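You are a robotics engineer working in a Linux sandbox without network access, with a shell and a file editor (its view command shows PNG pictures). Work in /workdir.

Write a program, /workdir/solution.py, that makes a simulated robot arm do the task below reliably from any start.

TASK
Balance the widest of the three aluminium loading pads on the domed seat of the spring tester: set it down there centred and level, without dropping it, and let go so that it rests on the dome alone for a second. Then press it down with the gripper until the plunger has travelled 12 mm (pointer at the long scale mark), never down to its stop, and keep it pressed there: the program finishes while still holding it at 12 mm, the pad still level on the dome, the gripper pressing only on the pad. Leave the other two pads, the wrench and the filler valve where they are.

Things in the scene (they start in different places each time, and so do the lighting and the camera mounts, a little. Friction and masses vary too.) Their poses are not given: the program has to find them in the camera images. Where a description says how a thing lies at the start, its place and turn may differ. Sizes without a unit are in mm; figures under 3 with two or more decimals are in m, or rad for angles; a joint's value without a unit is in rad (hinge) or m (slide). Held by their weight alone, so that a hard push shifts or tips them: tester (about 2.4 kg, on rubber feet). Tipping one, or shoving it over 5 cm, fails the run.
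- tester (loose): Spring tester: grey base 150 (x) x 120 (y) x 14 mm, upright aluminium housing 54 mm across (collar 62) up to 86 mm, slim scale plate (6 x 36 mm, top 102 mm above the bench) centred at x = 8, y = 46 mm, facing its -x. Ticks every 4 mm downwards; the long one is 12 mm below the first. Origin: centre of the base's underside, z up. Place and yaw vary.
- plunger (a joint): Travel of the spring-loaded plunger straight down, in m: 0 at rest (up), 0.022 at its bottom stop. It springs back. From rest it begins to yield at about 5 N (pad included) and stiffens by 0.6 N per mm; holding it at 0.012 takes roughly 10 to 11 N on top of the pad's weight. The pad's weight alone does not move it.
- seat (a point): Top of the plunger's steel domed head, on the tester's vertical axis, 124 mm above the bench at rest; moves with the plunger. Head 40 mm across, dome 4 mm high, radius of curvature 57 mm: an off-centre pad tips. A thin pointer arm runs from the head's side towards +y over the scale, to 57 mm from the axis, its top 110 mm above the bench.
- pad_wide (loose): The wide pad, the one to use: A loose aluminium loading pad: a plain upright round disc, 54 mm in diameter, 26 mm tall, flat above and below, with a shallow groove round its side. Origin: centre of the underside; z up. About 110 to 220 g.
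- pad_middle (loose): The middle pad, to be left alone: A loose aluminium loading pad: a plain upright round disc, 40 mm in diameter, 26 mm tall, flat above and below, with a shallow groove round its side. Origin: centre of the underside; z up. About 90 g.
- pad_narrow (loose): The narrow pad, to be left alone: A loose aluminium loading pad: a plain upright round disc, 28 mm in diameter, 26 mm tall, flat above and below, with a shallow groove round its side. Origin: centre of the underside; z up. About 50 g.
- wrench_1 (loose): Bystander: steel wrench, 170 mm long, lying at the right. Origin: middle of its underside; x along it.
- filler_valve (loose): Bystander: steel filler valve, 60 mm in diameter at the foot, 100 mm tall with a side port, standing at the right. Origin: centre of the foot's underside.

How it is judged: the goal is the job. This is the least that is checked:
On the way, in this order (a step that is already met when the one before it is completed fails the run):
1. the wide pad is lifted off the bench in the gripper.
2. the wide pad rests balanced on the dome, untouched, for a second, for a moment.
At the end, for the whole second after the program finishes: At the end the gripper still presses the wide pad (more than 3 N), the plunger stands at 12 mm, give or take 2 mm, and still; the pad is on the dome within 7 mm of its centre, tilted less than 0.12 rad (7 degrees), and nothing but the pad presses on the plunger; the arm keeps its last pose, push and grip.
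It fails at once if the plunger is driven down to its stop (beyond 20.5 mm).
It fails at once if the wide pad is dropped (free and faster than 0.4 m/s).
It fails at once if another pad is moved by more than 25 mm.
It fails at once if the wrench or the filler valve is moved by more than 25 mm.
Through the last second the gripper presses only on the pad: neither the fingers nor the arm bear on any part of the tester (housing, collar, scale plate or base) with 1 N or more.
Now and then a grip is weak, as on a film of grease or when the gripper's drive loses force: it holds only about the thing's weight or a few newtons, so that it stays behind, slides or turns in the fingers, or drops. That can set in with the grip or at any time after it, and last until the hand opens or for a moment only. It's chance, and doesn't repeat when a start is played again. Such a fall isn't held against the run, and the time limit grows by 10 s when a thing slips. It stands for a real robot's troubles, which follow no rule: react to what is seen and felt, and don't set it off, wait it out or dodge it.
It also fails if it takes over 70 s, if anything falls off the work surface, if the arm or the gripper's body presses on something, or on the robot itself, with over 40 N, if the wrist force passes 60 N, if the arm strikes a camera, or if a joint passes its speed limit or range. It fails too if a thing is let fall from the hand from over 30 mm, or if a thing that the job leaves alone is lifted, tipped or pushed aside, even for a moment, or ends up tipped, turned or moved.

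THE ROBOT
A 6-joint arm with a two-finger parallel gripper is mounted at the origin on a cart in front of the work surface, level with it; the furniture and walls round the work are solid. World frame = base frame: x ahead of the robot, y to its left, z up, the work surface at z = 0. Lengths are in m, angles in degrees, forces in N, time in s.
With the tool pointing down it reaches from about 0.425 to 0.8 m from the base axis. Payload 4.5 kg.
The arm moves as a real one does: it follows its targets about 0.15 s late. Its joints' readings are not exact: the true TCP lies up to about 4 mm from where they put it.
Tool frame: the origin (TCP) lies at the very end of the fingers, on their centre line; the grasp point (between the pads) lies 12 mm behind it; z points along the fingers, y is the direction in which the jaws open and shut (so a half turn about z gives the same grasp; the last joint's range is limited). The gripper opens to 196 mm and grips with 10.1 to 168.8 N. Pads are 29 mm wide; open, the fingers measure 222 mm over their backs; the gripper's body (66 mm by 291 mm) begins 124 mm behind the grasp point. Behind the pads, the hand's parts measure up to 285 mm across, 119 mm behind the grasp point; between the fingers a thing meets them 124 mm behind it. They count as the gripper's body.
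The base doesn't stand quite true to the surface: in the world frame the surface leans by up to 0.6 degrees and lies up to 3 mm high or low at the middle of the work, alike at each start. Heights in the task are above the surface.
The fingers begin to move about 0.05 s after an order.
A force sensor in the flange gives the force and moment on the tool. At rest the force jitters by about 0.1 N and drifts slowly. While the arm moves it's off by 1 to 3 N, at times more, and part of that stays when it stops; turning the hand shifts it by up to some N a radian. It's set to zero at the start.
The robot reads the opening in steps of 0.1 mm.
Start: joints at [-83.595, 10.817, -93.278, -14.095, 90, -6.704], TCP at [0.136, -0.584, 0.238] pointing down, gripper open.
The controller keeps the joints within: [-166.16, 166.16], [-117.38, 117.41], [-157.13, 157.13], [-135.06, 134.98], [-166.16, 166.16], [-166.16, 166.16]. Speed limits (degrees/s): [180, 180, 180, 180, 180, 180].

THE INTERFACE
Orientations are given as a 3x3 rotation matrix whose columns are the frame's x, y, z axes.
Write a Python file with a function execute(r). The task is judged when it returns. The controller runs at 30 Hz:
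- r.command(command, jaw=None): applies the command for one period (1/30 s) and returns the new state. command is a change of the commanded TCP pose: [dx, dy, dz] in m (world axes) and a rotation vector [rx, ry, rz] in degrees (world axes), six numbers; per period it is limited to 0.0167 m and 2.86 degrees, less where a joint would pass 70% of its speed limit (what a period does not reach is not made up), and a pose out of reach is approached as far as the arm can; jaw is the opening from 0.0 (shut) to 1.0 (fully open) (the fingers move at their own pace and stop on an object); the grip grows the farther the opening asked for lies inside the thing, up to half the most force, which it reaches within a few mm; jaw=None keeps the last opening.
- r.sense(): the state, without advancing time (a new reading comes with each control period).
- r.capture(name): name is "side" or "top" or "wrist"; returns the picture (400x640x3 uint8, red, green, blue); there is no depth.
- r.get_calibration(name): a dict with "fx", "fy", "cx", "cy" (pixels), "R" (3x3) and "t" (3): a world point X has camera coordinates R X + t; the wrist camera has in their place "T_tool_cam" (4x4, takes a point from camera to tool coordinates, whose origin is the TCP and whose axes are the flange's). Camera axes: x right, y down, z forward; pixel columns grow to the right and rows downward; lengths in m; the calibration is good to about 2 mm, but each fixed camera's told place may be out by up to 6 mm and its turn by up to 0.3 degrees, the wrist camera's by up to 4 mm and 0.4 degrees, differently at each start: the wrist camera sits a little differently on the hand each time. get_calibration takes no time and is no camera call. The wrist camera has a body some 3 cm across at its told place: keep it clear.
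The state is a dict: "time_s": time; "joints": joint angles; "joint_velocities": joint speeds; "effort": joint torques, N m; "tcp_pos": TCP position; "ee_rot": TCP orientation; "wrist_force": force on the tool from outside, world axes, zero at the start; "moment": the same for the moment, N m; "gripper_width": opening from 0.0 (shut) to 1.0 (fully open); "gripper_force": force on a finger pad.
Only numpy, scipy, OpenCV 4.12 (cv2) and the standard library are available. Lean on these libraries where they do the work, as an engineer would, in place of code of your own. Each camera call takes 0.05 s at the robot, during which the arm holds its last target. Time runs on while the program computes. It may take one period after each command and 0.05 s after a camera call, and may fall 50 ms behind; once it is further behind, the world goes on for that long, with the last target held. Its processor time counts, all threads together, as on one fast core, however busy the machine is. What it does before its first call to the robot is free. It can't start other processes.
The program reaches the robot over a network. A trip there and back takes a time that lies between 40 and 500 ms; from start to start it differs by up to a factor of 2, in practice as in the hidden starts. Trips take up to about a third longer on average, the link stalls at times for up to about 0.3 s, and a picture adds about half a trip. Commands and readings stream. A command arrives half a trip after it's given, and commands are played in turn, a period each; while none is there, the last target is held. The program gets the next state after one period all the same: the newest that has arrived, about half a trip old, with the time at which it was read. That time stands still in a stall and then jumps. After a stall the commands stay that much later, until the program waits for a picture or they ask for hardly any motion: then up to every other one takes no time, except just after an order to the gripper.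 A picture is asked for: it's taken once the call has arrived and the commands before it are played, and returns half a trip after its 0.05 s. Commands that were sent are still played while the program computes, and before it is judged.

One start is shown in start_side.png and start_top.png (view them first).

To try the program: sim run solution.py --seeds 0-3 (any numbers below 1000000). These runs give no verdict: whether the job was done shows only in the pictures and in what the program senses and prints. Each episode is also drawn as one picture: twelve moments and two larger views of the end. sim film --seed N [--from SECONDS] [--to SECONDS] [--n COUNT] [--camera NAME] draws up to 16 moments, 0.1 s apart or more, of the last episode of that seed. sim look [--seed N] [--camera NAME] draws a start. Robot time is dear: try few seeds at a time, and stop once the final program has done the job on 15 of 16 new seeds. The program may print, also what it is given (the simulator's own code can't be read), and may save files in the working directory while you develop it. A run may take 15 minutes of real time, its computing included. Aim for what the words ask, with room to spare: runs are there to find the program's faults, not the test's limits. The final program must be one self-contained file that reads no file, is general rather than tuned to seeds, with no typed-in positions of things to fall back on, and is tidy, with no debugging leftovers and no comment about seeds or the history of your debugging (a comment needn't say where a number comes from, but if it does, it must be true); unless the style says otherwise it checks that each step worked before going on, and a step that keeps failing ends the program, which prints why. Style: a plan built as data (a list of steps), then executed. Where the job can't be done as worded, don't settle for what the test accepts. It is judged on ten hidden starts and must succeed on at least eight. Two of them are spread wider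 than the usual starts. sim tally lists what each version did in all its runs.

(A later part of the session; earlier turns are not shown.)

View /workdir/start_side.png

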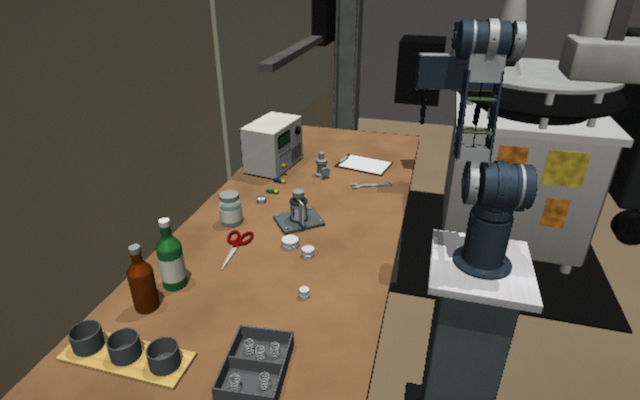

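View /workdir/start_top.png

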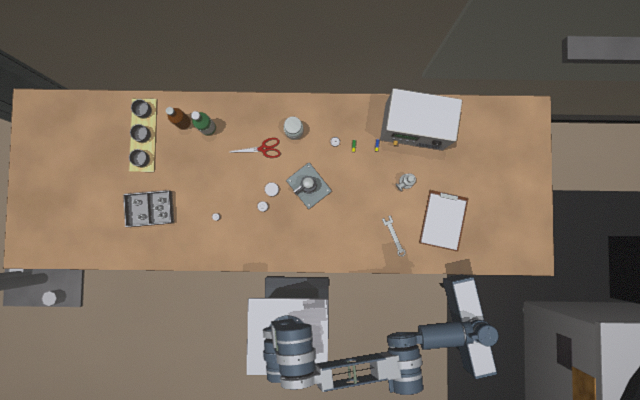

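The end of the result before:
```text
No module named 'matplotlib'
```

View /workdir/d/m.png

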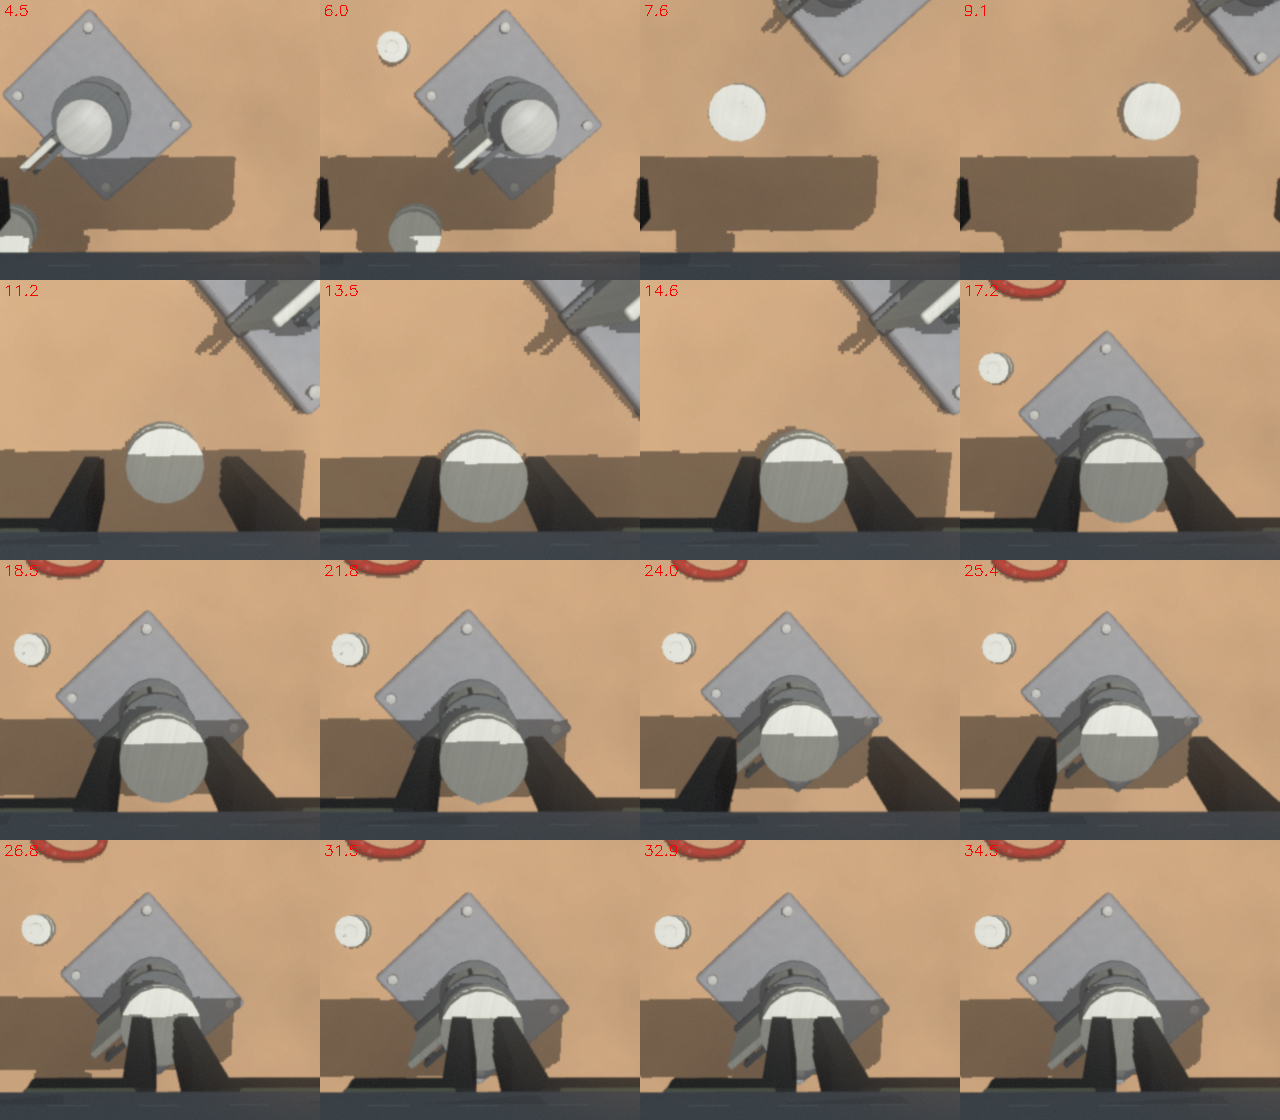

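```bash
cd /workdir; cat > lg.py <<'E'
import pickle,sys,numpy as np
cal,log,pics=pickle.load(open(f'd/{sys.argv[1]}.pkl','rb'))
np.set_printoptions(precision=2,suppress=True,linewidth=200)
c=np.array(log[0][2]['tcp_pos'])
for i,(d,j,s) in enumerate(log):
    c=c+d[:3]
    if float(sys.argv[2])<s['time_s']<float(sys.argv[3]) and i%int(sys.argv[4])==0: print('%.2f'%s['time_s'],'%.2f'%(c[2]*1e3),s['tcp_pos']*1e3,s['wrist_force'],'%.1f %.1f'%(s['gripper_width']*196,s['gripper_force']))
E
python3 lg.py r104341 18.4 23 2; echo; python3 lg.py r104341 27.5 36 3; python3 -c "
import cv2,pickle,numpy as np
cal,log,pics=pickle.load(open('d/r104341.pkl','rb'))
a=cv2.imread('d/p3.png')[100:200,460:580];b=cv2.imread('d/p1.png')[175:225,270:330];c=pics[-1][1][165:215,270:330,::-1];d=pics[2][1][115:215,330:450,::-1]
r=lambda x:cv2.resize(x,(720,600),interpolation=cv2.INTER_CUBIC)
cv2.imwrite('d/z.png',np.vstack([np.hstack([r(a),r(d)]),np.hstack([r(b),r(c)])]))"
```

View /workdir/d/z.png

```text
18.51 144.75 [588.12  -5.34 145.6 ] [ 1.54  6.67 -1.03] 52.8 84.4
18.60 144.75 [588.12  -5.29 145.59] [ 1.43  6.96 -1.11] 52.8 84.4
18.67 144.75 [588.12  -5.27 145.59] [ 1.67  6.68 -1.3 ] 52.8 84.4
18.73 144.75 [588.12  -5.26 145.59] [ 1.94  6.52 -1.14] 52.8 84.4
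18.77 144.75 [588.11  -5.26 145.59] [ 1.97  7.2  -0.94] 52.8 84.4
18.87 144.42 [588.11  -5.26 145.58] [ 1.94  6.6  -1.01] 52.8 84.4
18.91 144.09 [588.11  -5.26 145.58] [ 1.86  6.67 -1.26] 52.8 84.4
18.99 143.75 [588.11  -5.26 145.58] [ 1.97  6.94 -1.15] 52.8 84.4
19.05 143.42 [588.11  -5.26 145.56] [ 1.88  7.15 -1.08] 52.8 84.4
19.13 143.09 [588.12  -5.26 145.35] [ 1.86  6.65 -1.  ] 52.8 84.4
19.19 142.75 [588.1   -5.26 145.09] [ 1.77  6.78 -0.99] 52.8 84.4
19.26 142.42 [588.09  -5.26 144.77] [ 1.88  6.3  -1.14] 52.8 84.4
19.32 142.09 [588.09  -5.26 144.45] [ 1.95  6.59 -1.19] 52.8 84.4
19.38 141.75 [588.09  -5.26 144.2 ] [ 2.03  6.58 -1.11] 52.8 84.4
19.47 141.42 [588.09  -5.26 143.77] [ 1.92  6.45 -1.09] 52.8 84.4
19.53 141.09 [588.09  -5.26 143.47] [ 2.31  6.45 -1.21] 52.8 84.4
19.60 140.75 [588.1   -5.26 143.14] [ 1.97  6.66 -0.86] 52.8 84.4
19.67 140.42 [588.1   -5.26 142.82] [ 1.53  6.76 -1.09] 52.8 84.4
19.73 140.09 [588.1   -5.26 142.53] [ 1.54  6.93 -1.28] 52.8 84.4
19.80 139.75 [588.1   -5.26 142.15] [ 2.12  6.34 -1.06] 52.8 84.4
19.87 139.42 [588.1   -5.26 141.82] [ 1.95  6.67 -1.39] 52.8 84.4
19.93 139.09 [588.1   -5.26 141.49] [ 1.69  6.59 -1.13] 52.8 84.4
19.99 138.75 [588.1   -5.26 141.2 ] [ 1.75  6.54 -1.27] 52.8 84.4
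20.07 138.42 [588.1   -5.26 140.83] [ 1.22  6.58 -0.98] 52.8 84.4
20.12 138.09 [588.1   -5.26 140.53] [ 1.48  6.96 -1.15] 52.8 84.4
20.20 137.75 [588.1   -5.26 140.16] [ 1.73  7.21 -0.8 ] 52.8 84.4
20.26 137.42 [588.1   -5.26 139.87] [ 1.69  6.95 -1.35] 52.8 84.4
20.31 137.42 [588.1   -5.26 139.62] [ 1.75  6.84 -1.62] 52.8 84.4
20.38 137.42 [588.1   -5.26 139.24] [ 2.34  6.92 -1.12] 52.8 84.4
20.46 137.42 [588.1   -5.26 138.87] [ 2.12  6.99 -1.64] 52.8 84.4
20.52 137.42 [588.23  -5.28 138.71] [1.82 7.08 0.65] 52.8 84.4
20.59 137.42 [588.38  -5.3  138.68] [1.66 6.56 1.46] 52.8 84.4
20.65 137.42 [588.42  -5.3  138.66] [1.51 6.77 1.63] 52.8 84.4
20.73 137.47 [588.42  -5.3  138.64] [1.47 6.63 2.67] 52.8 84.4
20.78 137.80 [588.42  -5.3  138.63] [1.49 6.43 2.78] 52.8 84.4
20.87 138.22 [588.42  -5.3  138.61] [1.61 6.44 3.34] 52.8 84.4
20.93 138.41 [588.41  -5.3  138.6 ] [1.62 6.6  3.71] 52.8 84.4
21.00 138.41 [588.41  -5.3  138.6 ] [1.46 6.61 3.81] 52.8 84.4
21.06 138.41 [588.41  -5.3  138.6 ] [1.5  6.77 3.91] 52.8 84.4
21.12 138.41 [588.35  -5.29 138.56] [2.49 6.72 4.01] 52.8 84.4
21.20 138.41 [588.02  -5.25 138.33] [2.86 6.87 3.55] 52.8 84.4
21.26 138.41 [587.9   -5.23 138.28] [3.04 6.65 3.68] 52.8 84.4
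21.32 138.41 [587.91  -5.23 138.33] [2.96 6.65 3.82] 52.8 84.4
21.40 138.41 [587.91  -5.24 138.4 ] [2.89 6.8  3.63] 52.8 84.4
21.82 138.41 [587.74  -5.21 138.71] [2.55 6.97 0.82] 52.8 84.4
21.89 138.41 [587.72  -5.21 138.72] [2.42 6.77 0.2 ] 52.8 84.4
21.97 138.41 [587.71  -5.21 138.73] [2.37 6.99 0.12] 52.8 84.4
22.03 138.41 [587.69  -5.21 138.74] [ 2.32  7.11 -0.23] 52.8 84.4
22.09 138.41 [587.69  -5.21 138.75] [ 2.24  6.98 -0.14] 52.9 75.7
22.15 138.41 [587.68  -5.2  138.76] [ 2.14  6.95 -0.02] 53.1 44.7
22.23 138.41 [587.69  -5.2  138.79] [ 2.35  6.93 -0.64] 53.7 7.7
22.29 138.41 [587.72  -5.21 138.82] [2.31 6.84 0.16] 53.9 0.1
22.35 138.41 [587.82  -5.22 138.97] [2.18 6.73 0.7 ] 54.6 0.0
22.43 138.41 [587.87  -5.23 139.04] [2.13 6.81 0.33] 56.0 0.0
22.50 138.41 [587.87  -5.23 139.05] [1.96 7.08 0.35] 57.0 0.0
22.56 138.41 [587.87  -5.23 139.05] [2.32 6.61 0.58] 57.7 0.0
22.63 138.41 [587.87  -5.23 139.05] [1.97 6.86 0.33] 64.8 0.0
22.69 138.75 [587.87  -5.23 139.05] [2.22 6.82 0.45] 73.1 0.0
22.77 141.44 [587.87  -5.23 139.05] [2.09 7.01 0.48] 81.6 0.0
22.81 146.36 [587.87  -5.23 139.05] [2.28 7.14 0.33] 82.9 0.0
22.89 152.65 [587.87  -5.23 139.05] [2.28 7.35 0.23] 83.9 0.0
22.93 159.23 [587.87  -5.23 139.05] [2.22 7.02 0.23] 84.0 0.0

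27.53 163.23 [589.09  -4.76 165.75] [1.93 6.99 0.31] 14.0 0.0
27.62 162.73 [589.07  -4.75 165.33] [2.16 6.9  0.56] 14.0 0.0
27.74 162.23 [589.07  -4.75 164.71] [1.74 6.79 0.93] 14.0 0.0
27.85 161.73 [589.07  -4.75 164.17] [1.78 7.35 0.56] 14.0 0.0
27.95 161.23 [589.07  -4.75 163.68] [1.78 7.06 0.17] 14.0 0.0
28.05 160.73 [589.07  -4.75 163.18] [2.37 7.26 0.5 ] 14.0 0.0
28.15 160.23 [589.07  -4.75 162.68] [2.48 7.54 0.59] 14.0 0.0
28.24 159.73 [589.07  -4.75 162.22] [2.28 7.02 0.42] 14.0 0.0
28.34 159.23 [589.07  -4.75 161.72] [2.66 6.92 0.31] 14.0 0.0
28.43 158.73 [589.07  -4.76 161.26] [2.   6.54 0.07] 14.0 0.0
28.55 158.23 [589.07  -4.75 160.69] [2.01 6.46 0.31] 14.0 0.0
28.63 157.73 [589.07  -4.75 160.31] [2.   6.81 0.36] 14.0 0.0
28.75 157.23 [589.08  -4.76 159.76] [2.19 6.86 0.48] 14.0 0.0
28.84 156.73 [589.07  -4.75 159.31] [2.15 6.91 0.47] 14.0 0.0
28.93 156.23 [589.07  -4.75 158.84] [2.29 7.07 0.36] 14.0 0.0
29.03 155.73 [589.07  -4.76 158.35] [2.42 7.18 0.77] 14.0 0.0
29.12 155.23 [589.07  -4.75 157.89] [2.37 7.64 0.19] 14.0 0.0
29.25 154.73 [589.09  -4.76 157.29] [1.98 7.32 0.51] 14.0 0.1
29.34 154.23 [589.11  -4.76 156.86] [1.5  7.06 0.75] 14.0 0.3
29.44 153.73 [589.13  -4.76 156.39] [1.52 7.3  1.29] 14.0 0.6
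29.54 153.23 [589.43  -4.8  156.27] [1.55 7.25 4.18] 14.0 1.7
29.65 153.00 [589.43  -4.8  155.75] [1.66 7.25 4.11] 14.0 1.9
29.74 152.64 [589.42  -4.8  155.25] [1.81 7.28 4.51] 14.0 2.0
29.83 152.00 [589.41  -4.79 154.75] [2.04 7.25 4.77] 14.0 2.2
29.93 151.12 [589.39  -4.79 154.28] [2.53 7.01 4.86] 14.0 2.3
30.02 150.07 [589.37  -4.79 153.91] [2.7  6.84 5.42] 14.0 2.4
30.14 148.92 [589.36  -4.79 153.23] [2.51 7.14 5.79] 14.0 2.6
30.24 147.76 [589.38  -4.79 152.46] [2.55 7.96 6.04] 14.0 2.9
30.34 146.67 [589.41  -4.79 151.56] [2.26 7.76 6.52] 14.0 3.1
30.44 145.73 [589.44  -4.79 150.56] [2.62 7.96 7.6 ] 14.0 3.4
30.54 145.01 [589.47  -4.79 149.48] [1.81 7.91 7.9 ] 14.0 3.7
30.65 144.55 [589.5   -4.78 148.36] [1.31 7.94 9.14] 14.0 4.1
30.75 144.39 [589.53  -4.77 147.44] [0.35 7.8  8.98] 14.0 4.3
30.84 144.39 [589.55  -4.77 146.77] [0.88 7.71 9.5 ] 14.0 4.5
30.95 144.39 [589.57  -4.77 146.23] [0.64 7.5  9.62] 14.0 4.7
31.05 144.39 [589.58  -4.77 146.01] [0.4  7.63 9.58] 14.0 4.7
31.15 144.39 [589.61  -4.77 145.98] [0.44 7.79 9.93] 14.0 4.8
31.55 144.39 [589.61  -4.77 145.96] [ 0.59  7.38 10.19] 14.0 4.8
31.65 144.39 [589.61  -4.77 145.96] [ 0.26  7.72 10.3 ] 14.0 4.8
31.76 144.39 [589.61  -4.77 145.96] [ 0.75  7.75 10.08] 14.0 4.8
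31.84 144.31 [589.61  -4.77 145.96] [ 0.41  7.39 10.25] 14.0 4.8
31.96 143.43 [589.61  -4.77 145.96] [ 0.48  7.56 10.17] 14.0 4.8
32.05 142.82 [589.61  -4.77 145.96] [ 0.36  7.42 10.01] 14.0 4.8
32.15 142.82 [589.66  -4.78 145.92] [ 0.37  7.33 10.22] 14.0 4.8
32.26 142.82 [589.7   -4.78 145.3 ] [ 0.01  7.36 10.35] 14.0 5.0
32.35 142.82 [589.7   -4.78 144.76] [ 0.14  7.54 10.94] 14.0 5.1
32.44 142.82 [589.71  -4.78 144.58] [-0.06  7.42 10.84] 14.0 5.2
32.90 142.82 [589.74  -4.79 144.56] [ 0.09  7.73 10.94] 14.0 5.2
33.00 142.82 [589.74  -4.79 144.56] [ 0.04  7.42 11.28] 14.0 5.2
33.08 142.82 [589.74  -4.79 144.56] [ 0.16  7.71 10.96] 14.0 5.2
33.20 142.82 [589.74  -4.79 144.55] [ 0.17  7.27 11.27] 14.0 5.2
33.29 142.82 [589.74  -4.79 144.56] [ 0.08  7.44 11.28] 14.0 5.2
33.40 142.82 [589.74  -4.79 144.56] [-0.24  7.49 11.32] 14.0 5.2
33.50 142.82 [589.74  -4.79 144.56] [ 0.27  7.5  11.33] 14.0 5.2
33.60 142.82 [589.74  -4.79 144.56] [-0.03  7.43 11.14] 14.0 5.2
33.70 142.82 [589.74  -4.79 144.56] [-0.09  7.63 11.11] 14.0 5.2
33.78 142.82 [589.74  -4.79 144.55] [ 0.16  7.36 11.08] 14.0 5.2
33.89 142.82 [589.74  -4.79 144.56] [ 0.15  7.33 11.09] 14.0 5.2
34.00 142.82 [589.74  -4.79 144.56] [ 0.22  7.55 11.26] 14.0 5.2
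34.08 142.82 [589.74  -4.79 144.55] [-0.07  7.2  11.42] 14.0 5.2
```

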